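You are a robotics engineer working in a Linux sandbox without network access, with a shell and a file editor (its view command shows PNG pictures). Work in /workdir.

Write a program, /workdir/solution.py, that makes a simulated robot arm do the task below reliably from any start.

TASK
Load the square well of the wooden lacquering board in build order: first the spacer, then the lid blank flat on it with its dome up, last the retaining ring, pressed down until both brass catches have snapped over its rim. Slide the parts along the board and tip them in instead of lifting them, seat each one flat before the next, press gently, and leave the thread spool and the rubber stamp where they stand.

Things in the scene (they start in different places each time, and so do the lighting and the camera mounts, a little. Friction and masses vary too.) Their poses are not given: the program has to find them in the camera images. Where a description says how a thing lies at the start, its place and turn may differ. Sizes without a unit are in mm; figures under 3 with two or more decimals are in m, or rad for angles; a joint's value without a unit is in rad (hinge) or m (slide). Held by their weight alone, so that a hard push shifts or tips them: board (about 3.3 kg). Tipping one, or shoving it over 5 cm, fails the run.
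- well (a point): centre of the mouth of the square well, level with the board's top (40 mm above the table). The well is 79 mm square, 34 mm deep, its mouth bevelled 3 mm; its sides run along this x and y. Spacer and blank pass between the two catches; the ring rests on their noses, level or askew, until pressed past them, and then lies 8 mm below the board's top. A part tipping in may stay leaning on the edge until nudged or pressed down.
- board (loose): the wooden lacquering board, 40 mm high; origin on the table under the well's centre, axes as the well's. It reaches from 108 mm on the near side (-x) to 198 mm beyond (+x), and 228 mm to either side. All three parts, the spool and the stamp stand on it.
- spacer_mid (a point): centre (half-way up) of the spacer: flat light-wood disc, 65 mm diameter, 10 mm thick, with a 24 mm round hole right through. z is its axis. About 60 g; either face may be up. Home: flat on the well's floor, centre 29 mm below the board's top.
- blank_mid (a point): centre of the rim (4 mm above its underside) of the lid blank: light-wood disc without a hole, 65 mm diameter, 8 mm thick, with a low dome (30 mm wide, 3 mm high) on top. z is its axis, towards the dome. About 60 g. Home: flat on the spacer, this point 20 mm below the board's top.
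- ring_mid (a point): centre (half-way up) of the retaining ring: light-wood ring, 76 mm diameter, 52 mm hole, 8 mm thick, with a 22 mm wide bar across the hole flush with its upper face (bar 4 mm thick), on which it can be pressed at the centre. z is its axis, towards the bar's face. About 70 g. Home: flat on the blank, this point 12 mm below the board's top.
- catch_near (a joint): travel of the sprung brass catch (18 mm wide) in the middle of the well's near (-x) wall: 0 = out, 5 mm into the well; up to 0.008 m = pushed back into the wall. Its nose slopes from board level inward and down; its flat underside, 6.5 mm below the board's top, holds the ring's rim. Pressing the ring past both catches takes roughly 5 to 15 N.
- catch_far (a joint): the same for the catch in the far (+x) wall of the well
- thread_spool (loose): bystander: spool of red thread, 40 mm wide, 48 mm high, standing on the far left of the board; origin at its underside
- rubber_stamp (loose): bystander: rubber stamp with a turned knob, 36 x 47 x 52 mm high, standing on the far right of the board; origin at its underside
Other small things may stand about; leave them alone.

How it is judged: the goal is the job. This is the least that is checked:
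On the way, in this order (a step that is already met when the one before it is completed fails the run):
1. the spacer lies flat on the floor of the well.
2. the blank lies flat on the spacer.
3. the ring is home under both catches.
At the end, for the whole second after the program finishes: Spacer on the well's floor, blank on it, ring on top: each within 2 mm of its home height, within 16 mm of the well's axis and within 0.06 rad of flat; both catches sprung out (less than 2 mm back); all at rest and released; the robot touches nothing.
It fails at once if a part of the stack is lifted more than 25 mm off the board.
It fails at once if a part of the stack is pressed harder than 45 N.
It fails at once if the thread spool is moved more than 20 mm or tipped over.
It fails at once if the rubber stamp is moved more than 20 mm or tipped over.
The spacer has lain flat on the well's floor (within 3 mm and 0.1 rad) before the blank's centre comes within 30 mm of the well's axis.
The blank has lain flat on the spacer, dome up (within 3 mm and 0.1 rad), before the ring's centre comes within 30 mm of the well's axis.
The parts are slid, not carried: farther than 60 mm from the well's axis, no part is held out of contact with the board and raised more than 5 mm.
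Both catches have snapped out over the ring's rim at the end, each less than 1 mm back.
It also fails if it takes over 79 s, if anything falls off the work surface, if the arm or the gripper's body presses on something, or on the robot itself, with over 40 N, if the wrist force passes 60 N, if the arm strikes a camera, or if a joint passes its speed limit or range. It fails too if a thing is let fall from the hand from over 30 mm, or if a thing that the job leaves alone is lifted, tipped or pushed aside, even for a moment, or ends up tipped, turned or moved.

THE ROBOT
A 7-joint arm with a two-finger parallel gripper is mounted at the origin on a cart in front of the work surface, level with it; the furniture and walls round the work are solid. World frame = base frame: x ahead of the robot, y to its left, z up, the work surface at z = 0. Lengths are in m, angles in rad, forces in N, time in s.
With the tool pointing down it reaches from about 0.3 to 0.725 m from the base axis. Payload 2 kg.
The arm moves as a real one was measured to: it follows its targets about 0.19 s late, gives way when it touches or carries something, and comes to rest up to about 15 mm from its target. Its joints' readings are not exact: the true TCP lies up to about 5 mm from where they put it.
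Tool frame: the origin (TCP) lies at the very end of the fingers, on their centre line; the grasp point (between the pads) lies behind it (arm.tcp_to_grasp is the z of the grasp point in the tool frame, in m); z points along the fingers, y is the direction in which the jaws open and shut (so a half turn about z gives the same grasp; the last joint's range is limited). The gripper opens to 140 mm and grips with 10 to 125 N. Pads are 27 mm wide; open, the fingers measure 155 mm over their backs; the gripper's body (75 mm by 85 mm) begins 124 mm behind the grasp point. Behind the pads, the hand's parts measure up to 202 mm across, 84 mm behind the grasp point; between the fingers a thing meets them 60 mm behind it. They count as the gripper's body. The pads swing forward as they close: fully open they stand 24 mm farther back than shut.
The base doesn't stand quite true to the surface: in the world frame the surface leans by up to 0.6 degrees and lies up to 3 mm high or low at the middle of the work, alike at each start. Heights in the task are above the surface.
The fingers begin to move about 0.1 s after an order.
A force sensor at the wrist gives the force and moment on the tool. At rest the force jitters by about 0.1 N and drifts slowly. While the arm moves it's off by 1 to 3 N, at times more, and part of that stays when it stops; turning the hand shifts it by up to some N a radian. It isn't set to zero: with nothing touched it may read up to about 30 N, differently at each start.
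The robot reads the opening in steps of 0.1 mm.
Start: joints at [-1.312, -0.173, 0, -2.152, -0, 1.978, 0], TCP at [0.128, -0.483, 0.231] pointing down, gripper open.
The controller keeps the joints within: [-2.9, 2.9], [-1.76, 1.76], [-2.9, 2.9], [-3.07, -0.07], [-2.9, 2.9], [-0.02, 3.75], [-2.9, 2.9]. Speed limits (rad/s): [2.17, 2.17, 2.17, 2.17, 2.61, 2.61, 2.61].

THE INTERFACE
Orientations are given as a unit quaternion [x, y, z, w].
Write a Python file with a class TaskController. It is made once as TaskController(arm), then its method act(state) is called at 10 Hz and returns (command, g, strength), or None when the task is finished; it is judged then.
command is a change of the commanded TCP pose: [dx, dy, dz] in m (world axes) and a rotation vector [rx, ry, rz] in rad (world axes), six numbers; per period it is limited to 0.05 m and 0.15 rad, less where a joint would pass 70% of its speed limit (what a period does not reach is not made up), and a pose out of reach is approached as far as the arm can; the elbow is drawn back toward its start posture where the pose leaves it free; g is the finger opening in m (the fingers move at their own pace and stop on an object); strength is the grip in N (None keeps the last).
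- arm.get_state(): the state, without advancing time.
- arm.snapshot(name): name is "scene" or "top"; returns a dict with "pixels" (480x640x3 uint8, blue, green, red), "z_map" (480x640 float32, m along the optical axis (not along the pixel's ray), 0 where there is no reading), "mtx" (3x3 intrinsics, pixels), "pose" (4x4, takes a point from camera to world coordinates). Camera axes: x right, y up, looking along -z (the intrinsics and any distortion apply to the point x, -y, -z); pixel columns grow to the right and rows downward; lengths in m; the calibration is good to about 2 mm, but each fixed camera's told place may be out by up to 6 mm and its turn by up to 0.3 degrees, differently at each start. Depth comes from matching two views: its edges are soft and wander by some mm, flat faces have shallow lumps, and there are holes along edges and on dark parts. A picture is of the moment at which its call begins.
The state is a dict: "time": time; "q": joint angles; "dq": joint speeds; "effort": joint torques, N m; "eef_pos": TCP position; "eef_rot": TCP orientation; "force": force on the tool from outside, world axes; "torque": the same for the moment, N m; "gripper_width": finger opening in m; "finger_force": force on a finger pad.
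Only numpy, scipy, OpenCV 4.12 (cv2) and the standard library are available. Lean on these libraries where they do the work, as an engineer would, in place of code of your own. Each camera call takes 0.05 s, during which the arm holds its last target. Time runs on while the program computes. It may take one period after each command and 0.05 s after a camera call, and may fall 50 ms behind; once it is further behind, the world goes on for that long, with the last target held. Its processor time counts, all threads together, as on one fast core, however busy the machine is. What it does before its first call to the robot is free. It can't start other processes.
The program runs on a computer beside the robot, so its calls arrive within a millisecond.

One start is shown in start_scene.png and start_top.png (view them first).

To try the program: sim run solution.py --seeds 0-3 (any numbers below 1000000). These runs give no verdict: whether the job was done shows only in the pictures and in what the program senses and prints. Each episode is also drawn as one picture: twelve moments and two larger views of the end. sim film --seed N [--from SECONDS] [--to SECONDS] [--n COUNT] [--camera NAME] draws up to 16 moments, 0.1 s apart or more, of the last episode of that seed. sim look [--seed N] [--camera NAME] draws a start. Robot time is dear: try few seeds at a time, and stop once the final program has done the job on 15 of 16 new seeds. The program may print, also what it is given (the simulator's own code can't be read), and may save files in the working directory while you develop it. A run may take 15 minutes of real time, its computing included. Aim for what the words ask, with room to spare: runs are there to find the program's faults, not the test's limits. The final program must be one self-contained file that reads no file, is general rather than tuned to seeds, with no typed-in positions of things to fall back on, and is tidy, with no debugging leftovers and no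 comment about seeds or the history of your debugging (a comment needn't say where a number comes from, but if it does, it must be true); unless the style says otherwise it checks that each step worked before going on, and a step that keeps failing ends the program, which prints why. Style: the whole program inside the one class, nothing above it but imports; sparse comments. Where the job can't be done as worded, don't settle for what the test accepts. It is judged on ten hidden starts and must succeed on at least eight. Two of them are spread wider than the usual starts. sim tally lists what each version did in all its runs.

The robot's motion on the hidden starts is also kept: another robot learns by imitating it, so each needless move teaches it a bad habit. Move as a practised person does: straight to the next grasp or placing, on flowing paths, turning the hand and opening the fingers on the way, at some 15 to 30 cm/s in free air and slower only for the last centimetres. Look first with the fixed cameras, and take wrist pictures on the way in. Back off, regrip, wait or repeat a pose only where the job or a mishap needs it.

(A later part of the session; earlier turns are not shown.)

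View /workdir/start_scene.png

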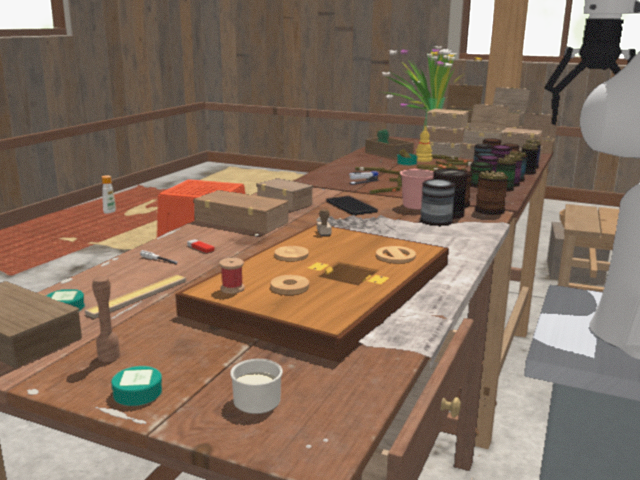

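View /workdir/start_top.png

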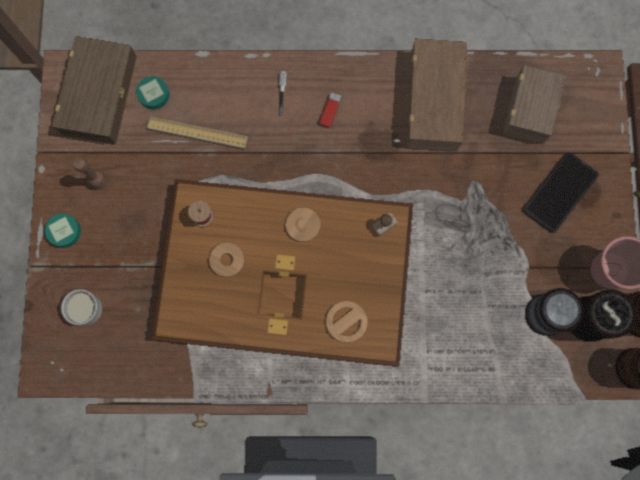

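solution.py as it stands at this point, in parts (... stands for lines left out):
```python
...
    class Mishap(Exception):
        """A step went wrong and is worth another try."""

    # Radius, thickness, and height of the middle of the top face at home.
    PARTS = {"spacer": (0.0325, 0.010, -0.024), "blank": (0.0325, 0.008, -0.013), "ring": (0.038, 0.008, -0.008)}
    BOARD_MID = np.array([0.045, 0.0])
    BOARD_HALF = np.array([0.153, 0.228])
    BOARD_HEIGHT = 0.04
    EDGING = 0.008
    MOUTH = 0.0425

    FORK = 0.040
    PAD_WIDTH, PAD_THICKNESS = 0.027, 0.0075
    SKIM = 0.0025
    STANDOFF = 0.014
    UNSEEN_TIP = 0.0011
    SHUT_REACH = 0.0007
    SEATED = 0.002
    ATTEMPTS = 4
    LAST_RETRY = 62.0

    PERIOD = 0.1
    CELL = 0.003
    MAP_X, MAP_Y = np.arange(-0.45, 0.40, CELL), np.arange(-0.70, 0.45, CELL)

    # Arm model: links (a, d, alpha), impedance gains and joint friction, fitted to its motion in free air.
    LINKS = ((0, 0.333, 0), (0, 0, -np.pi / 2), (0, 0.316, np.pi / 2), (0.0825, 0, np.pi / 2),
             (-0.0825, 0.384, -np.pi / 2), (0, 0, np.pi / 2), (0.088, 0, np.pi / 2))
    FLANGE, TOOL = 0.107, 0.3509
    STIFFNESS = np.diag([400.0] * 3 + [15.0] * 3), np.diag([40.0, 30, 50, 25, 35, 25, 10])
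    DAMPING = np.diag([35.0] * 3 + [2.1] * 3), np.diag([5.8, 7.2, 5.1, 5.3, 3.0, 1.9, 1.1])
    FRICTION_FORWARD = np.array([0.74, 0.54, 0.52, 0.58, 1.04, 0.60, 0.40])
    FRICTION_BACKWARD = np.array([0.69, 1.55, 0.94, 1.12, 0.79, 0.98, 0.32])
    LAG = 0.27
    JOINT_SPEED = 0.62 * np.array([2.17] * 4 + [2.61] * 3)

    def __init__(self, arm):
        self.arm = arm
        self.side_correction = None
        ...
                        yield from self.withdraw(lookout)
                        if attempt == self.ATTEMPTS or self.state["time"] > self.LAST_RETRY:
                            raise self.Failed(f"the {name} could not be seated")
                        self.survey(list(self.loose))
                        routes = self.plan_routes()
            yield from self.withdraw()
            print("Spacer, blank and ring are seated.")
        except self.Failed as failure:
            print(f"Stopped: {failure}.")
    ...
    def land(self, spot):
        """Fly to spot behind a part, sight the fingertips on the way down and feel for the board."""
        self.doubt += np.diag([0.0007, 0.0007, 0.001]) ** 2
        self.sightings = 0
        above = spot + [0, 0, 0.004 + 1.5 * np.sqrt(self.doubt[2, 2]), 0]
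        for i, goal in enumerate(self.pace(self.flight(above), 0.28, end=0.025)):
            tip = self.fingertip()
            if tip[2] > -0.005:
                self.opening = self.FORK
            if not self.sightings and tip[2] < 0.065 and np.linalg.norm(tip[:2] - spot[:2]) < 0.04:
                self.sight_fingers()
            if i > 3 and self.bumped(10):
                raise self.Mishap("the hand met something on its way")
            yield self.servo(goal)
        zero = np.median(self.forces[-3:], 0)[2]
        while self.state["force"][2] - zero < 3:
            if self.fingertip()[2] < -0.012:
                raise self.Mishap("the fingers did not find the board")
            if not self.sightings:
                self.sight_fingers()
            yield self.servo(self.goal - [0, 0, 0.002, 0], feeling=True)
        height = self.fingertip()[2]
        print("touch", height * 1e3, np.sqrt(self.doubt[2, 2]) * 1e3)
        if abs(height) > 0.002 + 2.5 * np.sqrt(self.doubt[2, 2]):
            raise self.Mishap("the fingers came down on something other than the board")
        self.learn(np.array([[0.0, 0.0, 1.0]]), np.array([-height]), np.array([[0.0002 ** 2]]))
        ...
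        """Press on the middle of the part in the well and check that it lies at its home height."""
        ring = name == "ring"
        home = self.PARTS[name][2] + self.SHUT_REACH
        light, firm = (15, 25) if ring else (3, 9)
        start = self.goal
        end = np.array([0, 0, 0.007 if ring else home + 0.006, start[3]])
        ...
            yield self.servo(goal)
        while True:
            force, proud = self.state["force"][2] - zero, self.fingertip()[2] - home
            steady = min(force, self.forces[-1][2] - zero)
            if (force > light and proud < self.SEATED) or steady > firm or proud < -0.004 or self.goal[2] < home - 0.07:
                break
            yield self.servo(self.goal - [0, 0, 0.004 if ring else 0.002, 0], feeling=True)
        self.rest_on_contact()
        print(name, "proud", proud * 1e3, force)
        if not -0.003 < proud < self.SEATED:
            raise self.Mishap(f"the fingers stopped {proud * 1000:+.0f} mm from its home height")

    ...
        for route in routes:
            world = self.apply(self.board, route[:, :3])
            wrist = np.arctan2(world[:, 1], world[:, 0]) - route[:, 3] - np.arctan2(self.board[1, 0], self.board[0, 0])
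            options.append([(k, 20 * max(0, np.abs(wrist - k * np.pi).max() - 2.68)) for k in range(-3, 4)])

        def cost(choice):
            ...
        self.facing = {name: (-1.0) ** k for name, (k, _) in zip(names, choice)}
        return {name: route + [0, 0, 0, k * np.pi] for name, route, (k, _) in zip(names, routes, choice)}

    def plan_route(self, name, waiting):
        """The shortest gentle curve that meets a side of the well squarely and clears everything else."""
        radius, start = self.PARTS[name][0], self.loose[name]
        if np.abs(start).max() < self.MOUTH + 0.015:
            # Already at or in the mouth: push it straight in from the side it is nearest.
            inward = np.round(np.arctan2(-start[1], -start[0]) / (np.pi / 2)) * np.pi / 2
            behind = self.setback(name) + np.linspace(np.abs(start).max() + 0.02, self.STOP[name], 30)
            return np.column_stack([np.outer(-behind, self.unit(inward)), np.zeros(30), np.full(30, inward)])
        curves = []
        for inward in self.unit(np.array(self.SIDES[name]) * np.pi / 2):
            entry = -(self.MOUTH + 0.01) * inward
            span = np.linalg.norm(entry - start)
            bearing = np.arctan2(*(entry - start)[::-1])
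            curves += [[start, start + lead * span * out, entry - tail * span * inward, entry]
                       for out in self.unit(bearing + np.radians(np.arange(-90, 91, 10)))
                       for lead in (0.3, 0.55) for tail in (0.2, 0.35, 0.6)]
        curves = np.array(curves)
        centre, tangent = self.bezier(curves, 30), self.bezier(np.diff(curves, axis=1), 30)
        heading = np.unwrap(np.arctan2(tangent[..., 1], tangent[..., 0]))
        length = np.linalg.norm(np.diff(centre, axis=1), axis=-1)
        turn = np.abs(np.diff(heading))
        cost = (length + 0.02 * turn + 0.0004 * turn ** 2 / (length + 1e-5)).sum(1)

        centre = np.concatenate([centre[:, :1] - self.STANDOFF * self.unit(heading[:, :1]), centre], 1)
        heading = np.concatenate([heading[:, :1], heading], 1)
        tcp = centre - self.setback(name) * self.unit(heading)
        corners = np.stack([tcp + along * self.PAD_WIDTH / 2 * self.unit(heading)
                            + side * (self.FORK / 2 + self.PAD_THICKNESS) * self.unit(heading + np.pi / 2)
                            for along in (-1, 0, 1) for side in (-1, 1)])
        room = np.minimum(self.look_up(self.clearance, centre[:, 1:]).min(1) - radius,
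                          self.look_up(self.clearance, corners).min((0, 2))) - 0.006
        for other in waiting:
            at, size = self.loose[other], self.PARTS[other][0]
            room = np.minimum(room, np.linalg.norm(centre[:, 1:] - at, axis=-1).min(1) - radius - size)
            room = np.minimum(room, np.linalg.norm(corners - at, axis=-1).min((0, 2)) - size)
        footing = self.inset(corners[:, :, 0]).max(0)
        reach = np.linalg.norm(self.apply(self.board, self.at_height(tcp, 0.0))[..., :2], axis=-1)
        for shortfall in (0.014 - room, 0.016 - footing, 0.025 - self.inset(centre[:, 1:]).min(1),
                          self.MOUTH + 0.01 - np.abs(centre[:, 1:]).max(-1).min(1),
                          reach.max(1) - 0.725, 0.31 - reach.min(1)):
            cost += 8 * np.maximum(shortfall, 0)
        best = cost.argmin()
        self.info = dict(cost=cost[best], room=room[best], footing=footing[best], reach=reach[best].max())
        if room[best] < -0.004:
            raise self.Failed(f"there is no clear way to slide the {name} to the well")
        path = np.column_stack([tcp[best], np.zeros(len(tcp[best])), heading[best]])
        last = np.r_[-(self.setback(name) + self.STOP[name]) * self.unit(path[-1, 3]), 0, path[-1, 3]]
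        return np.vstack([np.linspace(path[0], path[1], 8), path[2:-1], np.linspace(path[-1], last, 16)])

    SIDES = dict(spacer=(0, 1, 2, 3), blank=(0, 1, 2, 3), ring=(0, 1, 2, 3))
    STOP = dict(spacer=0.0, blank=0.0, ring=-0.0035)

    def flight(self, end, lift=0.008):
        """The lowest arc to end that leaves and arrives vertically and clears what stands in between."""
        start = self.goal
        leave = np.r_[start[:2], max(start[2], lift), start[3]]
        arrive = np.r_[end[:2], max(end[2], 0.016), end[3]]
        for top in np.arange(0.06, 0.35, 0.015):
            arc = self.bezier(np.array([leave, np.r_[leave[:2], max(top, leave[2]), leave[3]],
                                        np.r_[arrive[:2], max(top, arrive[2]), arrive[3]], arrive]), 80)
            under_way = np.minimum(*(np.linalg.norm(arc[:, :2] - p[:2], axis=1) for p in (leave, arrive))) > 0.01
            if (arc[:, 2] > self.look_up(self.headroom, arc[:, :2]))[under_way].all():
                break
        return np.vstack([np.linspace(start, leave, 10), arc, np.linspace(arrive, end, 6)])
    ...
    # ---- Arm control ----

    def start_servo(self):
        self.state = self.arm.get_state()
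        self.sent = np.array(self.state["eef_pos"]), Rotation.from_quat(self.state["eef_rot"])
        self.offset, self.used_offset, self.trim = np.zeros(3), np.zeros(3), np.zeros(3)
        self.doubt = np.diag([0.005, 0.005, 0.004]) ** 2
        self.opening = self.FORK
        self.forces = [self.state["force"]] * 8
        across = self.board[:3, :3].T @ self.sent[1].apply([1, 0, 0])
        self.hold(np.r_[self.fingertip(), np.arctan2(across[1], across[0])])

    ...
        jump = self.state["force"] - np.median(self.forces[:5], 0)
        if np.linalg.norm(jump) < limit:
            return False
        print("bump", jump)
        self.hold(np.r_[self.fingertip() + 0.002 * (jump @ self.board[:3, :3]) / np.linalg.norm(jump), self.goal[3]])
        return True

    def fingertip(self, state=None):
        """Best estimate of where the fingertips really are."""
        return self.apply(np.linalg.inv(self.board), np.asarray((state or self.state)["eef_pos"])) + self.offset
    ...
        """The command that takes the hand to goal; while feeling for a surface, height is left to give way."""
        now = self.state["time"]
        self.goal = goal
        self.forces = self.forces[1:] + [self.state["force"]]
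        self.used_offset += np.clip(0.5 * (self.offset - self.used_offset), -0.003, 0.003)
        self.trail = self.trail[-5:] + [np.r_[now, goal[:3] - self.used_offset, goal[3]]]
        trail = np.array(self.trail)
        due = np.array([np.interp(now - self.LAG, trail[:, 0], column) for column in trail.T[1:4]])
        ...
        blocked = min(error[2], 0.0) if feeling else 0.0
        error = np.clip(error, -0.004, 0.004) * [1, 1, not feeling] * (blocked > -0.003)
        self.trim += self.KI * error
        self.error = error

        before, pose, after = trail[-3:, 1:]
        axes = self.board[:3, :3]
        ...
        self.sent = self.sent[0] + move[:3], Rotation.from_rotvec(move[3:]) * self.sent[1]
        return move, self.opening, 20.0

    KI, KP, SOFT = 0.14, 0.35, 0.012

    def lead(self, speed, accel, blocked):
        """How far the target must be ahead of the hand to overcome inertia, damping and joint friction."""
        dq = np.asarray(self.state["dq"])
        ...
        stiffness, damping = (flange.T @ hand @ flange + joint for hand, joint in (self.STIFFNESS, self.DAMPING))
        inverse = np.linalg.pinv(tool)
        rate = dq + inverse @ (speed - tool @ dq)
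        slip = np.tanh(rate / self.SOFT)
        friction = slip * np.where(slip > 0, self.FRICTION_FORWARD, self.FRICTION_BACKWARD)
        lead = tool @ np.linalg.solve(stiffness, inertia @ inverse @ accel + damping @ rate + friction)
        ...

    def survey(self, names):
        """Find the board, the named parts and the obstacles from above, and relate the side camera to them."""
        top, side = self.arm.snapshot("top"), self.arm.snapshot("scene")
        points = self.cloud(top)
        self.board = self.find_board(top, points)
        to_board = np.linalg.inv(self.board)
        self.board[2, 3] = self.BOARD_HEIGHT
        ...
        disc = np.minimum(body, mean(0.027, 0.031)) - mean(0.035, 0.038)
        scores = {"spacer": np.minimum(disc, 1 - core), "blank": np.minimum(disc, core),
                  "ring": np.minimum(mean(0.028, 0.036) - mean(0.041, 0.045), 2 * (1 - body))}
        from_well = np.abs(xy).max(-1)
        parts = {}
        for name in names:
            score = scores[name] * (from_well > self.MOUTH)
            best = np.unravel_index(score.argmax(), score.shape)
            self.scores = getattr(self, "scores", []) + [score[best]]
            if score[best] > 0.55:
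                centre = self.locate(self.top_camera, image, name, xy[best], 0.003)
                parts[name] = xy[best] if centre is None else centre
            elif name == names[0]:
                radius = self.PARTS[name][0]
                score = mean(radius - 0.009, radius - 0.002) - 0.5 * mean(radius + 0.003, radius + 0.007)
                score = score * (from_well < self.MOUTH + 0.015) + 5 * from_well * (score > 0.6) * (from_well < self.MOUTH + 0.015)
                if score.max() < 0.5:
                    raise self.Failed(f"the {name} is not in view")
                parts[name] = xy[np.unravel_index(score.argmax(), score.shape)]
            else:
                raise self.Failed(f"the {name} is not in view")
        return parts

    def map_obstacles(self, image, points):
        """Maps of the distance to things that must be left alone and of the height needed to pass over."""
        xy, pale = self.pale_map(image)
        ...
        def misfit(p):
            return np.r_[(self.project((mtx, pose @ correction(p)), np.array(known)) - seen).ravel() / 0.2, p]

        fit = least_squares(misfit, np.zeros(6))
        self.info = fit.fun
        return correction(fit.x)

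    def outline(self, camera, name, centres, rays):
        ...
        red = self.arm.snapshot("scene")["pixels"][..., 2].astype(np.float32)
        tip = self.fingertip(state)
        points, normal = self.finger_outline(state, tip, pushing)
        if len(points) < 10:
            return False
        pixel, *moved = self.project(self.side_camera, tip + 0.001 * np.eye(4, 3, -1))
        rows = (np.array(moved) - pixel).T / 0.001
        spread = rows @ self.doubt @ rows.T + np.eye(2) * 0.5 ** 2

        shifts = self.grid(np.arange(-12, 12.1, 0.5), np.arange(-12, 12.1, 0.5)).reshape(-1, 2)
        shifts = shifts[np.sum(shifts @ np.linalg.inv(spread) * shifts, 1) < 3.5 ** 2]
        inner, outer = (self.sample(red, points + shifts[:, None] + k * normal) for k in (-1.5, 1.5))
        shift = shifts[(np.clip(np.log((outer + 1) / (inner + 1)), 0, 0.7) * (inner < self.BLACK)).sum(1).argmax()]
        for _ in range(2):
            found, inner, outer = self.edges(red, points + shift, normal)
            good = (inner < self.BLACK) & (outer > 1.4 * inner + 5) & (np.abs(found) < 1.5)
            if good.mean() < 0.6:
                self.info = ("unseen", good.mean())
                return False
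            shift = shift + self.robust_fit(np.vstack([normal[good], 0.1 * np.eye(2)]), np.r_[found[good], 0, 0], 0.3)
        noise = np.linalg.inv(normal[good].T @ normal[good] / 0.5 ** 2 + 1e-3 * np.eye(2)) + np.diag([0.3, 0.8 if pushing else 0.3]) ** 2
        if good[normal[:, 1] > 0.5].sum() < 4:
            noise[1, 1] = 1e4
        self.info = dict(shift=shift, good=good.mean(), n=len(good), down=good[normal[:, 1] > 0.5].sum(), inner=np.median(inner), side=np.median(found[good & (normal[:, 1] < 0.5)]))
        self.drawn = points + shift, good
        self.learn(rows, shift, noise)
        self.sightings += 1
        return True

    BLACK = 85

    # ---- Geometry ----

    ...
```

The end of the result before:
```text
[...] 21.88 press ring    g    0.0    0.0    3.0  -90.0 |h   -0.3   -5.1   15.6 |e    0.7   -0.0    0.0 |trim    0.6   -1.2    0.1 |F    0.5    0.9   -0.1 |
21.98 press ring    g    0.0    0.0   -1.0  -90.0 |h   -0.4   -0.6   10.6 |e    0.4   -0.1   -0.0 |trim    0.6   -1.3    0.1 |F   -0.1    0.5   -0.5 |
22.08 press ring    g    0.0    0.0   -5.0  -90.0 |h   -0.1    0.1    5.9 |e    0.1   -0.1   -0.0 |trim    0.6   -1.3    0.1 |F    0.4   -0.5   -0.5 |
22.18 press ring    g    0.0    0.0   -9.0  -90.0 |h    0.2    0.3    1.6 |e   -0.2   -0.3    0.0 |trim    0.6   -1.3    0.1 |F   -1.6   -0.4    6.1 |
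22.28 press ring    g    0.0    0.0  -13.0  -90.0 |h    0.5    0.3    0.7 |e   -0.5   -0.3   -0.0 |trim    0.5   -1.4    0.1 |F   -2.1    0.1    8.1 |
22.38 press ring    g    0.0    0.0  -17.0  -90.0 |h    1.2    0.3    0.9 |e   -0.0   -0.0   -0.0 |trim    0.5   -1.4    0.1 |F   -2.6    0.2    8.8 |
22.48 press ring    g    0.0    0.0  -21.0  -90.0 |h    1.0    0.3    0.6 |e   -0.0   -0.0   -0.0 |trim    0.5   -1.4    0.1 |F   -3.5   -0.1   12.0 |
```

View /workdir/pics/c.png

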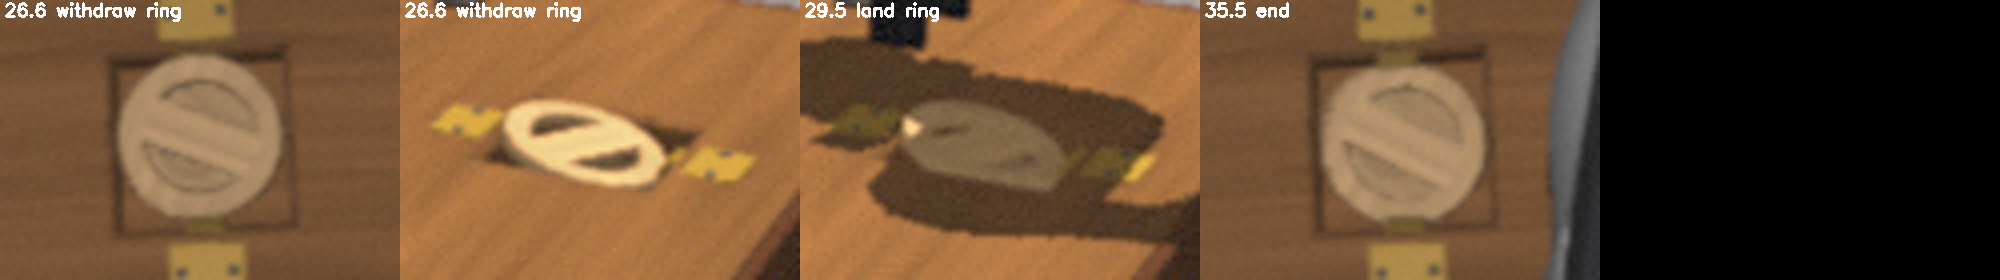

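```bash
cd /workdir; python3 - <<'E'
s=open('solution.py').read()
def rep(a,b):
    global s
    assert s.count(a)==1,a
    s=s.replace(a,b)
def between(a,b,new):
    global s
    i=s.index(a);j=s.index(b,i);s=s[:i]+new+s[j:]
between('    # Radius, thickness','    def __init__','''    # Radius, thickness, and height of the middle of the top face at home.
    PARTS = {"spacer": (0.0325, 0.010, -0.024), "blank": (0.0325, 0.008, -0.013), "ring": (0.038, 0.008, -0.008)}
    BOARD_MID, BOARD_HALF = np.array([0.045, 0.0]), np.array([0.153, 0.228])
    BOARD_HEIGHT, EDGING, MOUTH = 0.04, 0.008, 0.0425

    PAD_WIDTH, PAD_THICKNESS = 0.027, 0.0075
    FORK = 0.040  # finger opening in which a part is cradled
    SHUT_REACH = 0.0007  # how much farther the tips reach when shut
    UNSEEN_TIP = 0.0011  # how much shorter than they are the fingers look
    SKIM = 0.0025
    STANDOFF = 0.014
    RING_OVERRUN = 0.0035
    SEATED = 0.002
    ATTEMPTS, LAST_RETRY = 4, 60.0

    CELL = 0.003
    MAP_X, MAP_Y = np.arange(-0.45, 0.40, CELL), np.arange(-0.70, 0.45, CELL)

    # The arm: links as (a, d, alpha); gains (hand, joints) and friction as identified from its motion.
    LINKS = ((0, 0.333, 0), (0, 0, -np.pi / 2), (0, 0.316, np.pi / 2), (0.0825, 0, np.pi / 2),
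             (-0.0825, 0.384, -np.pi / 2), (0, 0, np.pi / 2), (0.088, 0, np.pi / 2))
    FLANGE, TOOL = 0.107, 0.3509
    STIFFNESS = np.diag([400.0] * 3 + [15.0] * 3), np.diag([40.0, 30, 50, 25, 35, 25, 10])
    DAMPING = np.diag([35.0] * 3 + [2.1] * 3), np.diag([5.8, 7.2, 5.1, 5.3, 3.0, 1.9, 1.1])
    FRICTION_FORWARD = np.array([0.74, 0.54, 0.52, 0.58, 1.04, 0.60, 0.40])
    FRICTION_BACKWARD = np.array([0.69, 1.55, 0.94, 1.12, 0.79, 0.98, 0.32])
    JOINT_SPEED = 0.62 * np.array([2.17] * 4 + [2.61] * 3)
    WRIST_RANGE, REACH = 2.65, (0.31, 0.725)
    PERIOD, LAG, KP, KI = 0.1, 0.27, 0.35, 0.14

''')
rep('''                        self.survey(list(self.loose))
                        routes''','''                        self.survey(list(self.loose))
                        self.doubt += np.eye(3) * 0.003 ** 2
                        self.hold(self.hand_pose(self.goal[3]))
                        routes''')
rep("        self.sightings = 0\n","        self.sighted = False\n")
rep("        self.sightings += 1\n        return True\n\n    BLACK = 85\n","        self.sighted = True\n")
s=s.replace("not self.sightings","not self.sighted")
rep('''        while self.state["force"][2] - zero < 3:''','''        while not (self.stalled() and self.state["force"][2] - zero > 2.5):''')
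rep('''            if self.fingertip()[2] < -0.012:''','''            if self.goal[2] < -0.022:''')
rep('''        print("touch", height * 1e3, np.sqrt(self.doubt[2, 2]) * 1e3)\n''','')
rep('''        print(name, "proud", proud * 1e3, force)\n''','')
rep('''        print("bump", jump)\n''','')
between('''            steady = min(force''','''            yield self.servo(self.goal - [0, 0, 0.004''','''            loaded = self.stalled() and force > (light if proud < self.SEATED else firm)
            if loaded or proud < -0.004 or self.goal[2] < home - 0.055:
                break
''')
rep("(15, 25) if ring else (3, 9)","(15, 23) if ring else (3, 9)")
rep('''        self.forces = self.forces[1:] + [self.state["force"]]
''','''        self.forces = self.forces[1:] + [self.state["force"]]
        self.last_height = self.state["eef_pos"][2]
''')
rep('''    def fingertip(self''','''    def stalled(self):
        return abs(self.state["eef_pos"][2] - self.last_height) < 0.0008

    def hand_pose(self, near_yaw):
        across = self.board[:3, :3].T @ Rotation.from_quat(self.state["eef_rot"]).apply([1, 0, 0])
        turn = (np.arctan2(across[1], across[0]) - near_yaw + np.pi) % (2 * np.pi) - np.pi
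        return np.r_[self.fingertip(), near_yaw + turn]

    def fingertip(self''')
between('''        across = self.board[:3, :3].T @ self.sent[1]''','''    def hold''','''        self.hold(self.hand_pose(0.0))

''')
rep("        self.state = self.arm.get_state()\n        self.sent","        self.sent")
rep('''        top, side = self.arm.snapshot("top"), self.arm.snapshot("scene")
''','''        top, side = self.arm.snapshot("top"), self.arm.snapshot("scene")
        self.state = self.arm.get_state()
''')
rep("        self.error = error\n","")
rep("    KI, KP, SOFT = 0.14, 0.35, 0.012\n\n","")
rep("rate / self.SOFT","rate / 0.012")
rep("max() - 2.68)","max() - self.WRIST_RANGE)")
between('''    def plan_route(''','''    def flight(''','''    def plan_route(self, name, waiting):
        """The shortest gentle curve that meets a side of the well squarely and clears everything else."""
        radius, start = self.PARTS[name][0], self.loose[name]
        if np.abs(start).max() < self.MOUTH + 0.015:
            return self.plan_nudge(name, waiting)
        curves = []
        for inward in self.unit(np.arange(4) * np.pi / 2):
            entry = -(self.MOUTH + 0.01) * inward
            span = np.linalg.norm(entry - start)
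            bearing = np.arctan2(*(entry - start)[::-1])
            curves += [[start, start + lead * span * out, entry - tail * span * inward, entry]
                       for out in self.unit(bearing + np.radians(np.arange(-90, 91, 10)))
                       for lead in (0.3, 0.55) for tail in (0.2, 0.35, 0.6)]
        curves = np.array(curves)
        centre, tangent = self.bezier(curves, 30), self.bezier(np.diff(curves, axis=1), 30)
        heading = np.unwrap(np.arctan2(tangent[..., 1], tangent[..., 0]))
        length, turn = np.linalg.norm(np.diff(centre, axis=1), axis=-1), np.abs(np.diff(heading))
        cost = (length + 0.02 * turn + 0.0004 * turn ** 2 / (length + 1e-5)).sum(1)

        tcp = centre - self.setback(name) * self.unit(heading)
        tcp = np.concatenate([tcp[:, :1] - self.STANDOFF * self.unit(heading[:, :1]), tcp], 1)
        heading = np.concatenate([heading[:, :1], heading], 1)
        pads = np.stack([tcp + along * self.PAD_WIDTH / 2 * self.unit(heading)
                         + side * (self.FORK / 2 + self.PAD_THICKNESS) * self.unit(heading + np.pi / 2)
                         for along in (-1, 0, 1) for side in (-1, 1)])
        room = np.minimum(self.look_up(self.clearance, centre).min(1) - radius,
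                          self.look_up(self.clearance, pads).min((0, 2))) - 0.006
        for other in waiting:
            at, size = self.loose[other], self.PARTS[other][0]
            room = np.minimum(room, np.linalg.norm(centre - at, axis=-1).min(1) - radius - size)
            room = np.minimum(room, np.linalg.norm(pads - at, axis=-1).min((0, 2)) - size)
        footing = self.inset(pads[:, :, 0]).max(0)
        early_tip = self.MOUTH + 0.01 - np.abs(centre).max(-1).min(1)
        reach = np.linalg.norm(self.apply(self.board, self.at_height(tcp, 0.0))[..., :2], axis=-1)
        stretch = np.maximum(reach.max(1) - self.REACH[1], self.REACH[0] - reach.min(1))
        for shortfall in (0.014 - room, 0.016 - footing, 0.025 - self.inset(centre).min(1), early_tip, 0.4 * stretch):
            cost += 8 * np.maximum(shortfall, 0)
        best = np.where(room > -0.004, cost, np.inf).argmin()
        if room[best] <= -0.004:
            raise self.Failed(f"there is no clear way to slide the {name} to the well")
        path = np.column_stack([self.at_height(tcp[best], 0.0), heading[best]])
        return np.vstack([np.linspace(path[0], path[1], 8), path[2:-1],
                          np.linspace(path[-1], self.push_end(name, path[-1, 3]), 16)])

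    def plan_nudge(self, name, waiting):
        """A straight push, from a free side, for a part that is already at or in the well's mouth."""
        start = self.loose[name]
        behind = np.abs(start).max() + self.setback(name) + 0.02

        def cost(heading):
            spot = -behind * self.unit(heading)
            taken = any(np.linalg.norm(spot - self.loose[other]) < self.PARTS[other][0] + 0.035 for other in waiting)
            return start @ self.unit(heading) + taken

        heading = min(np.arange(4) * np.pi / 2, key=cost)
        return np.linspace(np.r_[-behind * self.unit(heading), 0, heading], self.push_end(name, heading), 30)

    def push_end(self, name, heading):
        overrun = self.RING_OVERRUN if name == "ring" else 0.0
        return np.r_[(overrun - self.setback(name)) * self.unit(heading), 0, heading]

''')
between('''        from_well = np.abs(xy).max(-1)''','''    def map_obstacles''','''        from_well = np.abs(xy).max(-1)
        parts = {}
        for name in names:
            score = scores[name] * (from_well > self.MOUTH)
            if score.max() < 0.55 and name == names[0]:
                radius = self.PARTS[name][0]
                score = mean(radius - 0.009, radius - 0.002) - 0.5 * mean(radius + 0.003, radius + 0.007)
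                score = (score + 3 * from_well) * (from_well < self.MOUTH + 0.015)
            if score.max() < 0.55:
                raise self.Failed(f"the {name} is not in view")
            rough = xy[np.unravel_index(score.argmax(), score.shape)]
            fine = self.locate(self.top_camera, image, name, rough, 0.003)
            parts[name] = rough if fine is None else fine
        return parts

''')
rep('''        fit = least_squares(misfit, np.zeros(6))
        self.info = fit.fun
        return correction(fit.x)''','''        return correction(least_squares(misfit, np.zeros(6)).x)''')
rep('''                self.info = ("unseen", good.mean())
                return False''','''                return''')
rep('''        if len(points) < 10:
            return False''','''        if len(points) < 10:
            return''')
between("        self.info = dict(shift","        self.learn(rows, shift","")
s=s.replace("self.BLACK","black")
rep("        shifts = self.grid(np.arange(-12","        black = 95\n        shifts = self.grid(np.arange(-12")
open('solution.py','w').write(s)
E
cat solution.py; awk 'length>120' solution.py
```

```text
import itertools

import cv2
import numpy as np
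from scipy import ndimage
from scipy.optimize import least_squares
from scipy.spatial.transform import Rotation


class TaskController:
    """Slides each part to the well between two fingertips, tips it in and presses it home.

    Hand poses are (x, y, z, yaw) in the board's frame, whose origin is the middle of the well's mouth.
    """

    class Failed(Exception):
        """The job cannot go on."""

    class Mishap(Exception):
        """A step went wrong and is worth another try."""

    # Radius, thickness, and height of the middle of the top face at home.
    PARTS = {"spacer": (0.0325, 0.010, -0.024), "blank": (0.0325, 0.008, -0.013), "ring": (0.038, 0.008, -0.008)}
    BOARD_MID, BOARD_HALF = np.array([0.045, 0.0]), np.array([0.153, 0.228])
    BOARD_HEIGHT, EDGING, MOUTH = 0.04, 0.008, 0.0425

    PAD_WIDTH, PAD_THICKNESS = 0.027, 0.0075
    FORK = 0.040  # finger opening in which a part is cradled
    SHUT_REACH = 0.0007  # how much farther the tips reach when shut
    UNSEEN_TIP = 0.0011  # how much shorter than they are the fingers look
    SKIM = 0.0025
    STANDOFF = 0.014
    RING_OVERRUN = 0.0035
    SEATED = 0.002
    ATTEMPTS, LAST_RETRY = 4, 60.0

    CELL = 0.003
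    MAP_X, MAP_Y = np.arange(-0.45, 0.40, CELL), np.arange(-0.70, 0.45, CELL)

    # The arm: links as (a, d, alpha); gains (hand, joints) and friction as identified from its motion.
    LINKS = ((0, 0.333, 0), (0, 0, -np.pi / 2), (0, 0.316, np.pi / 2), (0.0825, 0, np.pi / 2),
             (-0.0825, 0.384, -np.pi / 2), (0, 0, np.pi / 2), (0.088, 0, np.pi / 2))
    FLANGE, TOOL = 0.107, 0.3509
    STIFFNESS = np.diag([400.0] * 3 + [15.0] * 3), np.diag([40.0, 30, 50, 25, 35, 25, 10])
    DAMPING = np.diag([35.0] * 3 + [2.1] * 3), np.diag([5.8, 7.2, 5.1, 5.3, 3.0, 1.9, 1.1])
    FRICTION_FORWARD = np.array([0.74, 0.54, 0.52, 0.58, 1.04, 0.60, 0.40])
    FRICTION_BACKWARD = np.array([0.69, 1.55, 0.94, 1.12, 0.79, 0.98, 0.32])
    JOINT_SPEED = 0.62 * np.array([2.17] * 4 + [2.61] * 3)
    WRIST_RANGE, REACH = 2.65, (0.31, 0.725)
    PERIOD, LAG, KP, KI = 0.1, 0.27, 0.35, 0.14

    def __init__(self, arm):
        self.arm = arm
        self.side_correction = None
        self.steps = self.job()

    def act(self, state):
        self.state = state
        return next(self.steps, None)

    # ---- The job ----

    def job(self):
        try:
            self.survey(list(self.PARTS))
            self.start_servo()
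            lookout = self.goal
            routes = self.plan_routes()
            for name in self.PARTS:
                for attempt in range(1, self.ATTEMPTS + 1):
                    try:
                        yield from self.load(name, routes[name])
                        break
                    except self.Mishap as mishap:
                        print(f"The {name}, attempt {attempt}: {mishap}.")
                        yield from self.withdraw(lookout)
                        if attempt == self.ATTEMPTS or self.state["time"] > self.LAST_RETRY:
                            raise self.Failed(f"the {name} could not be seated")
                        self.survey(list(self.loose))
                        self.doubt += np.eye(3) * 0.003 ** 2
                        self.hold(self.hand_pose(self.goal[3]))
                        routes = self.plan_routes()
            yield from self.withdraw()
            print("Spacer, blank and ring are seated.")
        except self.Failed as failure:
            print(f"Stopped: {failure}.")

    def load(self, name, route):
        yield from self.land(route[0])
        yield from self.slide(name, route)
        yield from self.press(name)
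        del self.loose[name]

    def land(self, spot):
        """Fly to spot behind a part, sight the fingertips on the way down and feel for the board."""
        self.doubt += np.diag([0.0007, 0.0007, 0.001]) ** 2
        self.sighted = False
        above = spot + [0, 0, 0.004 + 1.5 * np.sqrt(self.doubt[2, 2]), 0]
        for i, goal in enumerate(self.pace(self.flight(above), 0.28, end=0.025)):
            tip = self.fingertip()
            if tip[2] > -0.005:
                self.opening = self.FORK
            if not self.sighted and tip[2] < 0.065 and np.linalg.norm(tip[:2] - spot[:2]) < 0.04:
                self.sight_fingers()
            if i > 3 and self.bumped(10):
                raise self.Mishap("the hand met something on its way")
            yield self.servo(goal)
        zero = np.median(self.forces[-3:], 0)[2]
        while not (self.stalled() and self.state["force"][2] - zero > 2.5):
            if self.goal[2] < -0.022:
                raise self.Mishap("the fingers did not find the board")
            if not self.sighted:
                self.sight_fingers()
            yield self.servo(self.goal - [0, 0, 0.002, 0], feeling=True)
        height = self.fingertip()[2]
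        if abs(height) > 0.002 + 2.5 * np.sqrt(self.doubt[2, 2]):
            raise self.Mishap("the fingers came down on something other than the board")
        self.learn(np.array([[0.0, 0.0, 1.0]]), np.array([-height]), np.array([[0.0002 ** 2]]))
        self.rest_on_contact()

    def slide(self, name, route):
        """Push the part along its route and over the edge; shutting fingers give a disc the last nudge."""
        ring = name == "ring"
        route = route + [0, 0, self.SKIM, 0]
        speed = np.clip(1.5 * np.linalg.norm(self.cradled(name, route), axis=1) - 0.01, 0.06, 0.16)
        speed[:8] = 0.07
        for i, goal in enumerate(self.pace(route, speed, turn=0.9, end=0.0 if ring else 0.04)):
            left = np.linalg.norm(self.cradled(name, goal))
            if i > 4 and self.bumped(6.5):
                if left > 0.01:
                    raise self.Mishap("it stuck on the way")
                return
            if left < 0.02 and not ring:
                self.opening = 0.0
            elif left > 0.045 and i % 2 and not self.sighted:
                self.sight_fingers(name)
            yield self.servo(goal)

    def press(self, name):
        """Press on the middle of the part in the well and check that it lies at its home height."""
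        ring = name == "ring"
        home = self.PARTS[name][2] + self.SHUT_REACH
        light, firm = (15, 23) if ring else (3, 9)
        start = self.goal
        end = np.array([0, 0, 0.007 if ring else home + 0.006, start[3]])
        if ring:
            corners = [start, start * [1.95, 1.95, 1, 1] + [0, 0, 0.009, 0], end + [0, 0, 0.028, 0], end]
        else:
            corners = [start, start * [0.1, 0.1, 1, 1], end * [1, 1, 0, 1], end]
        zero = np.median(self.forces, 0)[2]
        for i, goal in enumerate(self.pace(self.bezier(np.array(corners), 40), 0.1, end=0.025)):
            if i > 2 and self.bumped(6.5):
                if np.linalg.norm(self.fingertip()[:2]) > 0.012:
                    raise self.Mishap("it stands proud of the well")
                break
            if self.fingertip()[2] > 0.008 or not ring:
                self.opening = 0.0
            yield self.servo(goal)
        while True:
            force, proud = self.state["force"][2] - zero, self.fingertip()[2] - home
            loaded = self.stalled() and force > (light if proud < self.SEATED else firm)
            if loaded or proud < -0.004 or self.goal[2] < home - 0.055:
                break
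            yield self.servo(self.goal - [0, 0, 0.004 if ring else 0.002, 0], feeling=True)
        self.rest_on_contact()
        if not -0.003 < proud < self.SEATED:
            raise self.Mishap(f"the fingers stopped {proud * 1000:+.0f} mm from its home height")

    def withdraw(self, lookout=None):
        """Lift the hand clear and, if a lookout is given, take it there, out of the cameras' way."""
        if lookout is None:
            path = np.linspace(self.goal, self.goal * [1, 1, 0, 1] + [0, 0, 0.08, 0], 30)
        else:
            path = self.flight(lookout, lift=0.04)
        for goal in self.pace(path, 0.28):
            yield self.servo(goal)
        for _ in range(2):
            yield self.servo(self.goal)

    # ---- Planning ----

    def setback(self, name):
        """How far the TCP is behind the centre of a part that sits between the fingertips."""
        return np.sqrt(self.PARTS[name][0] ** 2 - (self.FORK / 2) ** 2) + self.PAD_WIDTH / 2

    def cradled(self, name, poses):
        """Centre of the part between the fingertips, for each hand pose."""
        return poses[..., :2] + self.setback(name) * self.facing[name] * self.unit(poses[..., 3])

    def plan_routes(self):
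        """Hand paths for the parts, each with the half turn of the hand that keeps the last joint in range."""
        names = list(self.loose)
        routes = [self.plan_route(name, names[i + 1:]) for i, name in enumerate(names)]
        options = []
        for route in routes:
            world = self.apply(self.board, route[:, :3])
            wrist = np.arctan2(world[:, 1], world[:, 0]) - route[:, 3] - np.arctan2(self.board[1, 0], self.board[0, 0])
            options.append([(k, 20 * max(0, np.abs(wrist - k * np.pi).max() - self.WRIST_RANGE)) for k in range(-3, 4)])

        def cost(choice):
            yaw, total = self.goal[3], 0.0
            for route, (k, penalty) in zip(routes, choice):
                total += abs(route[0, 3] + k * np.pi - yaw) + penalty
                yaw = route[-1, 3] + k * np.pi
            return total

        choice = min(itertools.product(*options), key=cost)
        self.facing = {name: (-1.0) ** k for name, (k, _) in zip(names, choice)}
        return {name: route + [0, 0, 0, k * np.pi] for name, route, (k, _) in zip(names, routes, choice)}

    def plan_route(self, name, waiting):
        """The shortest gentle curve that meets a side of the well squarely and clears everything else."""
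        radius, start = self.PARTS[name][0], self.loose[name]
        if np.abs(start).max() < self.MOUTH + 0.015:
            return self.plan_nudge(name, waiting)
        curves = []
        for inward in self.unit(np.arange(4) * np.pi / 2):
            entry = -(self.MOUTH + 0.01) * inward
            span = np.linalg.norm(entry - start)
            bearing = np.arctan2(*(entry - start)[::-1])
            curves += [[start, start + lead * span * out, entry - tail * span * inward, entry]
                       for out in self.unit(bearing + np.radians(np.arange(-90, 91, 10)))
                       for lead in (0.3, 0.55) for tail in (0.2, 0.35, 0.6)]
        curves = np.array(curves)
        centre, tangent = self.bezier(curves, 30), self.bezier(np.diff(curves, axis=1), 30)
        heading = np.unwrap(np.arctan2(tangent[..., 1], tangent[..., 0]))
        length, turn = np.linalg.norm(np.diff(centre, axis=1), axis=-1), np.abs(np.diff(heading))
        cost = (length + 0.02 * turn + 0.0004 * turn ** 2 / (length + 1e-5)).sum(1)

        tcp = centre - self.setback(name) * self.unit(heading)
        tcp = np.concatenate([tcp[:, :1] - self.STANDOFF * self.unit(heading[:, :1]), tcp], 1)
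        heading = np.concatenate([heading[:, :1], heading], 1)
        pads = np.stack([tcp + along * self.PAD_WIDTH / 2 * self.unit(heading)
                         + side * (self.FORK / 2 + self.PAD_THICKNESS) * self.unit(heading + np.pi / 2)
                         for along in (-1, 0, 1) for side in (-1, 1)])
        room = np.minimum(self.look_up(self.clearance, centre).min(1) - radius,
                          self.look_up(self.clearance, pads).min((0, 2))) - 0.006
        for other in waiting:
            at, size = self.loose[other], self.PARTS[other][0]
            room = np.minimum(room, np.linalg.norm(centre - at, axis=-1).min(1) - radius - size)
            room = np.minimum(room, np.linalg.norm(pads - at, axis=-1).min((0, 2)) - size)
        footing = self.inset(pads[:, :, 0]).max(0)
        early_tip = self.MOUTH + 0.01 - np.abs(centre).max(-1).min(1)
        reach = np.linalg.norm(self.apply(self.board, self.at_height(tcp, 0.0))[..., :2], axis=-1)
        stretch = np.maximum(reach.max(1) - self.REACH[1], self.REACH[0] - reach.min(1))
        for shortfall in (0.014 - room, 0.016 - footing, 0.025 - self.inset(centre).min(1), early_tip, 0.4 * stretch):
            cost += 8 * np.maximum(shortfall, 0)
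        best = np.where(room > -0.004, cost, np.inf).argmin()
        if room[best] <= -0.004:
            raise self.Failed(f"there is no clear way to slide the {name} to the well")
        path = np.column_stack([self.at_height(tcp[best], 0.0), heading[best]])
        return np.vstack([np.linspace(path[0], path[1], 8), path[2:-1],
                          np.linspace(path[-1], self.push_end(name, path[-1, 3]), 16)])

    def plan_nudge(self, name, waiting):
        """A straight push, from a free side, for a part that is already at or in the well's mouth."""
        start = self.loose[name]
        behind = np.abs(start).max() + self.setback(name) + 0.02

        def cost(heading):
            spot = -behind * self.unit(heading)
            taken = any(np.linalg.norm(spot - self.loose[other]) < self.PARTS[other][0] + 0.035 for other in waiting)
            return start @ self.unit(heading) + taken

        heading = min(np.arange(4) * np.pi / 2, key=cost)
        return np.linspace(np.r_[-behind * self.unit(heading), 0, heading], self.push_end(name, heading), 30)

    def push_end(self, name, heading):
        overrun = self.RING_OVERRUN if name == "ring" else 0.0
        return np.r_[(overrun - self.setback(name)) * self.unit(heading), 0, heading]

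    def flight(self, end, lift=0.008):
        """The lowest arc to end that leaves and arrives vertically and clears what stands in between."""
        start = self.goal
        leave = np.r_[start[:2], max(start[2], lift), start[3]]
        arrive = np.r_[end[:2], max(end[2], 0.016), end[3]]
        for top in np.arange(0.06, 0.35, 0.015):
            arc = self.bezier(np.array([leave, np.r_[leave[:2], max(top, leave[2]), leave[3]],
                                        np.r_[arrive[:2], max(top, arrive[2]), arrive[3]], arrive]), 80)
            under_way = np.minimum(*(np.linalg.norm(arc[:, :2] - p[:2], axis=1) for p in (leave, arrive))) > 0.01
            if (arc[:, 2] > self.look_up(self.headroom, arc[:, :2]))[under_way].all():
                break
        return np.vstack([np.linspace(start, leave, 10), arc, np.linspace(arrive, end, 6)])

    def pace(self, path, speed, turn=1.25, end=0.0, accel=0.55):
        """Goals, one per period, that run along path from the present speed within the given limits."""
        speed = np.broadcast_to(speed, len(path))
        keep = np.r_[True, np.abs(np.diff(path, axis=0)).max(1) > 1e-6]
        path, speed = path[keep], speed[keep]
        metric = np.array([1, 1, 1, 0.06])
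        step = np.diff(path, axis=0) * metric
        length = np.linalg.norm(step, axis=1)
        heading = step / length[:, None]
        bend = np.linalg.norm(np.diff(heading, axis=0), axis=1) / (length[1:] + length[:-1]) * 2
< truncated lines 295-438 >
... + self.BOARD_MID[0]), np.abs(y)) < self.MOUTH] = -3
        matches = []
        for degrees in range(-60, 61, 3):
            turned = cv2.warpAffine(shape, cv2.getRotationMatrix2D((50, 50), degrees, 1), shape.shape)
            _, score, _, (j, i) = cv2.minMaxLoc(cv2.matchTemplate(level, turned, cv2.TM_CCORR))
            matches.append((score / (shape > 0).sum(), np.radians(degrees), *xy[i + 50, j + 50]))
        score, yaw, x, y = max(matches)
        if score < 0.6:
            raise self.Failed("the board is not in view")
        board = self.pose([0, 0, yaw], [x, y, self.BOARD_HEIGHT]) @ self.pose([0, 0, 0], [*-self.BOARD_MID, 0])

        local = self.apply(np.linalg.inv(board), points[::3, ::3].reshape(-1, 3))
        local = local[(self.inset(local[:, :2]) > 0.02) & (np.abs(local[:, 2]) < 0.025)]
        slope_x, slope_y, rise = self.robust_fit(self.at_height(local[:, :2], 1.0), local[:, 2], 0.002)
        board = board @ self.pose([slope_y, -slope_x, 0], [0, 0, rise])

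        warmth = shot["pixels"].astype(np.float32) @ np.float32([-0.3, 0, 1])
        along = np.tile(np.linspace(-0.9, 0.9, 40), 4)[:, None]
        normal = np.repeat(self.unit(np.arange(4) * np.pi / 2), 40, 0)
        edge = (normal + along * normal[:, ::-1]) * (self.BOARD_HALF - self.EDGING) + self.BOARD_MID
        rows = np.column_stack([normal, edge[:, 0] * normal[:, 1] - edge[:, 1] * normal[:, 0], np.abs(normal)])
        for reach in (0.018, 0.005):
            steps = np.arange(-reach, reach, 0.00025)
            probes = self.at_height(edge[:, None] + steps[:, None] * normal[:, None], 0.0)
            profile = self.sample(warmth, self.project(camera, self.apply(board, probes)))
            found = steps[ndimage.gaussian_filter(profile, (0.7, 5), order=(0, 1), mode="nearest").argmin(1)]
            x, y, yaw = self.robust_fit(rows, found, 0.0005)[:3]
            board = board @ self.pose([0, 0, yaw], [x, y, 0])
        return board

    def pale_map(self, image):
        """Map, from above, of what is less red than the board's wood, in light or shade: 0 wood, 1 parts."""
        xy = self.grid(self.MAP_X, self.MAP_Y)
        paleness = self.paleness(cv2.GaussianBlur(image, (0, 0), 0.7))
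        paleness = self.sample(paleness, self.project(self.top_camera, self.at_height(xy, 0.008)))
        on_board = self.inset(xy) > 0.008
        wood, light = np.percentile(paleness[on_board & (np.abs(xy).max(-1) > 0.08)], [50, 96])
        pale = np.clip(2 * (paleness - wood) / max(light - wood, 0.06) - 0.6, 0, 1)
        return xy, (pale * on_board).astype(np.float32)

    @staticmethod
    def paleness(image):
        return (0.6 * image[..., 0] + 0.4 * image[..., 1] + 3) / (image[..., 2] + 3)

    def find_parts(self, image, names):
        """Centres of the parts; the one being loaded may also be part of the way into the well."""
        xy, pale = self.pale_map(image)
        span = np.arange(-15, 16) * self.CELL
        distance = np.linalg.norm(self.grid(span, span), axis=-1)

        def mean(inner, outer):
            band = (distance >= inner) & (distance < outer)
            return cv2.filter2D(pale, -1, band / band.sum())

        core, body = mean(0, 0.009), mean(0.014, 0.024)
        disc = np.minimum(body, mean(0.027, 0.031)) - mean(0.035, 0.038)
        scores = {"spacer": np.minimum(disc, 1 - core), "blank": np.minimum(disc, core),
                  "ring": np.minimum(mean(0.028, 0.036) - mean(0.041, 0.045), 2 * (1 - body))}
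        from_well = np.abs(xy).max(-1)
        parts = {}
        for name in names:
            score = scores[name] * (from_well > self.MOUTH)
            if score.max() < 0.55 and name == names[0]:
                radius = self.PARTS[name][0]
                score = mean(radius - 0.009, radius - 0.002) - 0.5 * mean(radius + 0.003, radius + 0.007)
                score = (score + 3 * from_well) * (from_well < self.MOUTH + 0.015)
            if score.max() < 0.55:
                raise self.Failed(f"the {name} is not in view")
            rough = xy[np.unravel_index(score.argmax(), score.shape)]
            fine = self.locate(self.top_camera, image, name, rough, 0.003)
            parts[name] = rough if fine is None else fine
        return parts

    def map_obstacles(self, image, points):
        """Maps of the distance to things that must be left alone and of the height needed to pass over."""
        xy, pale = self.pale_map(image)
        points = points[np.isfinite(points[..., 2]) & (points[..., 2] > 0.02)]
        world, hand = self.apply(self.board, points), np.asarray(self.state["eef_pos"])
        own_arm = (np.linalg.norm(world[:, :2] - hand[:2], axis=1) < 0.35) & (world[:, 2] > hand[2] - 0.03)
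        points = points[~own_arm & (np.linalg.norm(world[:, :2], axis=1) > 0.25)]
        height = np.zeros(pale.shape, np.float32)
        cells = np.round((points[:, :2] - xy[0, 0]) / self.CELL).astype(int)
        inside = ((cells >= 0) & (cells < height.shape)).all(1)
        np.maximum.at(height, tuple(cells[inside].T), points[inside, 2])
        others = (pale > 0.8) & (np.abs(xy).max(-1) > 0.08)
        for name, centre in self.loose.items():
            others &= np.linalg.norm(xy - centre, axis=-1) > self.PARTS[name][0] + 0.006
        others = ndimage.binary_opening(others) | (height > 0)
        self.clearance = cv2.distanceTransform((~others).astype(np.uint8), cv2.DIST_L2, 5) * self.CELL
        finger = cv2.dilate(height, cv2.getStructuringElement(cv2.MORPH_ELLIPSE, (31, 31)))
        knuckle = cv2.dilate(height, np.ones((67, 67), np.uint8))
        self.headroom = np.maximum(np.maximum(finger, 0.008) + 0.014, knuckle - 0.07)

    def align(self, camera, image):
        """The correction to the side camera's pose with which it sees the parts where the top camera does."""
        mtx, pose = camera
        known, seen = [], []
        for name, centre in self.loose.items():
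            found = self.locate(camera, image, name, centre, 0.048)
            if found is not None:
                known.append([*centre, self.PARTS[name][1] / 2])
                seen.append(self.project(camera, np.r_[found, self.PARTS[name][1] / 2]))
        if not known:
            raise self.Failed("the side camera sees none of the parts")

        def correction(p):
            return self.pose(p[:3] * 0.005, p[3:] * 0.006)

        def misfit(p):
            return np.r_[(self.project((mtx, pose @ correction(p)), np.array(known)) - seen).ravel() / 0.2, p]

        return correction(least_squares(misfit, np.zeros(6)).x)

    def outline(self, camera, name, centres, rays):
        """Image points of the silhouette of a part lying at each of the centres."""
        radius, thickness, _ = self.PARTS[name]
        far_side = rays @ (camera[1][:2, 3] - np.reshape(centres, (-1, 2)).mean(0)) < 0
        return self.project(camera, self.at_height(centres[..., None, :] + radius * rays, thickness * far_side))

    def locate(self, camera, image, name, guess, reach):
        """Centre of a part lying on the board near guess, or None."""
        paleness = self.paleness(image)
        rays = self.unit(np.arange(72) * np.pi / 36)
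        base = self.project(camera, self.at_height(guess + self.PARTS[name][0] * rays, 0.0))
        normal = (np.roll(base, 1, 0) - np.roll(base, -1, 0))[:, ::-1] * [1, -1]
        normal *= np.sign(np.sum(normal * (base - base.mean(0)))) / np.linalg.norm(normal, axis=1, keepdims=True)
        span = np.arange(-reach, reach + 1e-6, 0.003)
        centres = guess + self.grid(span, span).reshape(-1, 2)
        rims = self.outline(camera, name, centres, rays)
        inner, outer = self.sample(paleness, rims - 2 * normal), self.sample(paleness, rims + 2 * normal)
        centre = centres[(np.clip(inner - outer, 0, 0.12) * (inner < 0.85)).sum(1).argmax()]
        for _ in range(3):
            rim, *moved = self.outline(camera, name, centre + 0.001 * np.eye(3, 2, -1), rays)
            shift, inner, outer = self.edges(paleness, rim, normal)
            good = (inner - outer > 0.05) & (inner < 0.85)
            if good.sum() < 30:
                return None
            rows = np.column_stack([np.sum((m - rim) * normal, 1) for m in moved] + [np.ones(len(rim))])
            centre = centre + 0.001 * self.robust_fit(rows[good], shift[good], 0.3)[:2]
        return centre

    def edges(self, channel, points, normal):
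        """How far along the normals the edges lie from the points, and the levels on their two sides."""
        steps = np.linspace(-2.5, 2.5, 21)
        profile = self.sample(channel, points[:, None] + steps[:, None] * normal[:, None])
        inner, outer = profile[:, :3].mean(1), profile[:, -3:].mean(1)
        share = np.clip((profile - outer[:, None]) / (inner - outer + 1e-6)[:, None], 0, 1)
        return (share.mean(1) - 0.5) * 5.25, inner, outer

    def finger_outline(self, state, tip, pushing):
        """Points and outward normals of the unhidden stretches of the fingertips' silhouette in the side camera."""
        def hull(pixels):
            return cv2.convexHull(pixels.astype(np.float32))[:, 0]

        def clear_of(shape, pixel, margin):
            return cv2.pointPolygonTest(shape, tuple(map(float, pixel)), True) < -margin

        axes = self.board[:3, :3].T @ Rotation.from_quat(state["eef_rot"]).as_matrix()
        inside = state["gripper_width"] / 2
        box = np.array(list(itertools.product((-self.PAD_WIDTH / 2, self.PAD_WIDTH / 2),
                                              (inside, inside + self.PAD_THICKNESS), (-self.UNSEEN_TIP, -0.04))))
        fingers = [tip + (box * [1, side, 1]) @ axes.T for side in (1, -1)]
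        parts = dict(self.loose)
        if pushing:
            parts[pushing] = self.cradled(pushing, np.r_[tip, np.arctan2(axes[1, 0], axes[0, 0])])
        eye, rays = self.side_camera[1][:2, 3], self.unit(np.arange(24) * np.pi / 12)
        points, normals = [], []
        for finger, other in (fingers, fingers[::-1]):
            shape, other = (hull(self.project(self.side_camera, f)) for f in (finger, other))
            in_front = [hull(self.outline(self.side_camera, name, centre, rays)) for name, centre in parts.items()
                        if np.linalg.norm(centre - eye) < np.linalg.norm(finger[:, :2] - eye, axis=1).max()]
            for a, b in zip(shape, np.roll(shape, -1, 0)):
                length = np.linalg.norm(b - a)
                normal = (b - a)[::-1] * [1, -1] / length
                for along in np.arange(1.5, length - 1.4, 1.0 if normal[1] > 0.5 else 2.0):
                    point = a + (b - a) * along / length
                    if (normal[1] > -0.4 and point[1] > shape[:, 1].max() - 17 and clear_of(other, point, 1)
                            and clear_of(other, point + 3 * normal, 1) and all(clear_of(p, point, 3) for p in in_front)):
                        points.append(point)
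                        normals.append(normal)
        return np.array(points), np.array(normals)

    def sight_fingers(self, pushing=None):
        """Refine the hand's offset from a side picture of the black fingertips, if it shows them clearly."""
        state = self.arm.get_state()
        red = self.arm.snapshot("scene")["pixels"][..., 2].astype(np.float32)
        tip = self.fingertip(state)
        points, normal = self.finger_outline(state, tip, pushing)
        if len(points) < 10:
            return
        pixel, *moved = self.project(self.side_camera, tip + 0.001 * np.eye(4, 3, -1))
        rows = (np.array(moved) - pixel).T / 0.001
        spread = rows @ self.doubt @ rows.T + np.eye(2) * 0.5 ** 2

        black = 95
        shifts = self.grid(np.arange(-12, 12.1, 0.5), np.arange(-12, 12.1, 0.5)).reshape(-1, 2)
        shifts = shifts[np.sum(shifts @ np.linalg.inv(spread) * shifts, 1) < 3.5 ** 2]
        inner, outer = (self.sample(red, points + shifts[:, None] + k * normal) for k in (-1.5, 1.5))
        shift = shifts[(np.clip(np.log((outer + 1) / (inner + 1)), 0, 0.7) * (inner < black)).sum(1).argmax()]
        for _ in range(2):
            found, inner, outer = self.edges(red, points + shift, normal)
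            good = (inner < black) & (outer > 1.4 * inner + 5) & (np.abs(found) < 1.5)
            if good.mean() < 0.6:
                return
            shift = shift + self.robust_fit(np.vstack([normal[good], 0.1 * np.eye(2)]), np.r_[found[good], 0, 0], 0.3)
        noise = np.linalg.inv(normal[good].T @ normal[good] / 0.5 ** 2 + 1e-3 * np.eye(2)) + np.diag([0.3, 0.8 if pushing else 0.3]) ** 2
        if good[normal[:, 1] > 0.5].sum() < 4:
            noise[1, 1] = 1e4
        self.learn(rows, shift, noise)
        self.sighted = True

    # ---- Geometry ----

    def inset(self, xy):
        """How far points lie inside the board's edge."""
        return (self.BOARD_HALF - np.abs(xy - self.BOARD_MID)).min(-1)

    def look_up(self, chart, xy):
        cells = np.round((xy - [self.MAP_X[0], self.MAP_Y[0]]) / self.CELL).astype(int)
        cells = np.clip(cells, 0, np.array(chart.shape) - 1)
        return chart[cells[..., 0], cells[..., 1]]

    @staticmethod
    def robust_fit(rows, values, scale):
        start = np.linalg.lstsq(rows, values, rcond=None)[0]
        return least_squares(lambda p: rows @ p - values, start, lambda p: rows.copy(), loss="soft_l1", f_scale=scale,
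                             ftol=1e-4).x

    @staticmethod
    def bezier(corners, count):
        t, degree = np.linspace(0, 1, count)[:, None], corners.shape[-2] - 1
        k = np.arange(degree + 1)
        return np.where((k > 0) & (k < degree), degree, 1) * t ** k * (1 - t) ** (degree - k) @ corners

    @staticmethod
    def unit(angle):
        return np.stack([np.cos(angle), np.sin(angle)], -1)

    @staticmethod
    def grid(xs, ys):
        return np.stack(np.meshgrid(xs, ys, indexing="ij"), -1)

    @staticmethod
    def at_height(xy, z):
        return np.concatenate([xy, np.broadcast_to(z, xy.shape[:-1])[..., None]], -1)

    @staticmethod
    def pose(rotvec, shift):
        matrix = np.eye(4)
        matrix[:3, :3], matrix[:3, 3] = cv2.Rodrigues(np.array(rotvec, float))[0], shift
        return matrix

    @staticmethod
    def apply(pose, points):
        return points @ pose[:3, :3].T + pose[:3, 3]

    @staticmethod
    def project(camera, points):
        mtx, pose = camera
        c = (points - pose[:3, 3]) @ pose[:3, :3]
        return np.stack([mtx[0, 2] - mtx[0, 0] * c[..., 0] / c[..., 2],
                         mtx[1, 2] + mtx[1, 1] * c[..., 1] / c[..., 2]], -1)

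    @staticmethod
    def sample(image, pixels):
        return cv2.remap(image, pixels.astype(np.float32), None, cv2.INTER_LINEAR, borderMode=cv2.BORDER_REPLICATE)
                            and clear_of(other, point + 3 * normal, 1) and all(clear_of(p, point, 3) for p in in_front)):
        noise = np.linalg.inv(normal[good].T @ normal[good] / 0.5 ** 2 + 1e-3 * np.eye(2)) + np.diag([0.3, 0.8 if pushing else 0.3]) ** 2
```

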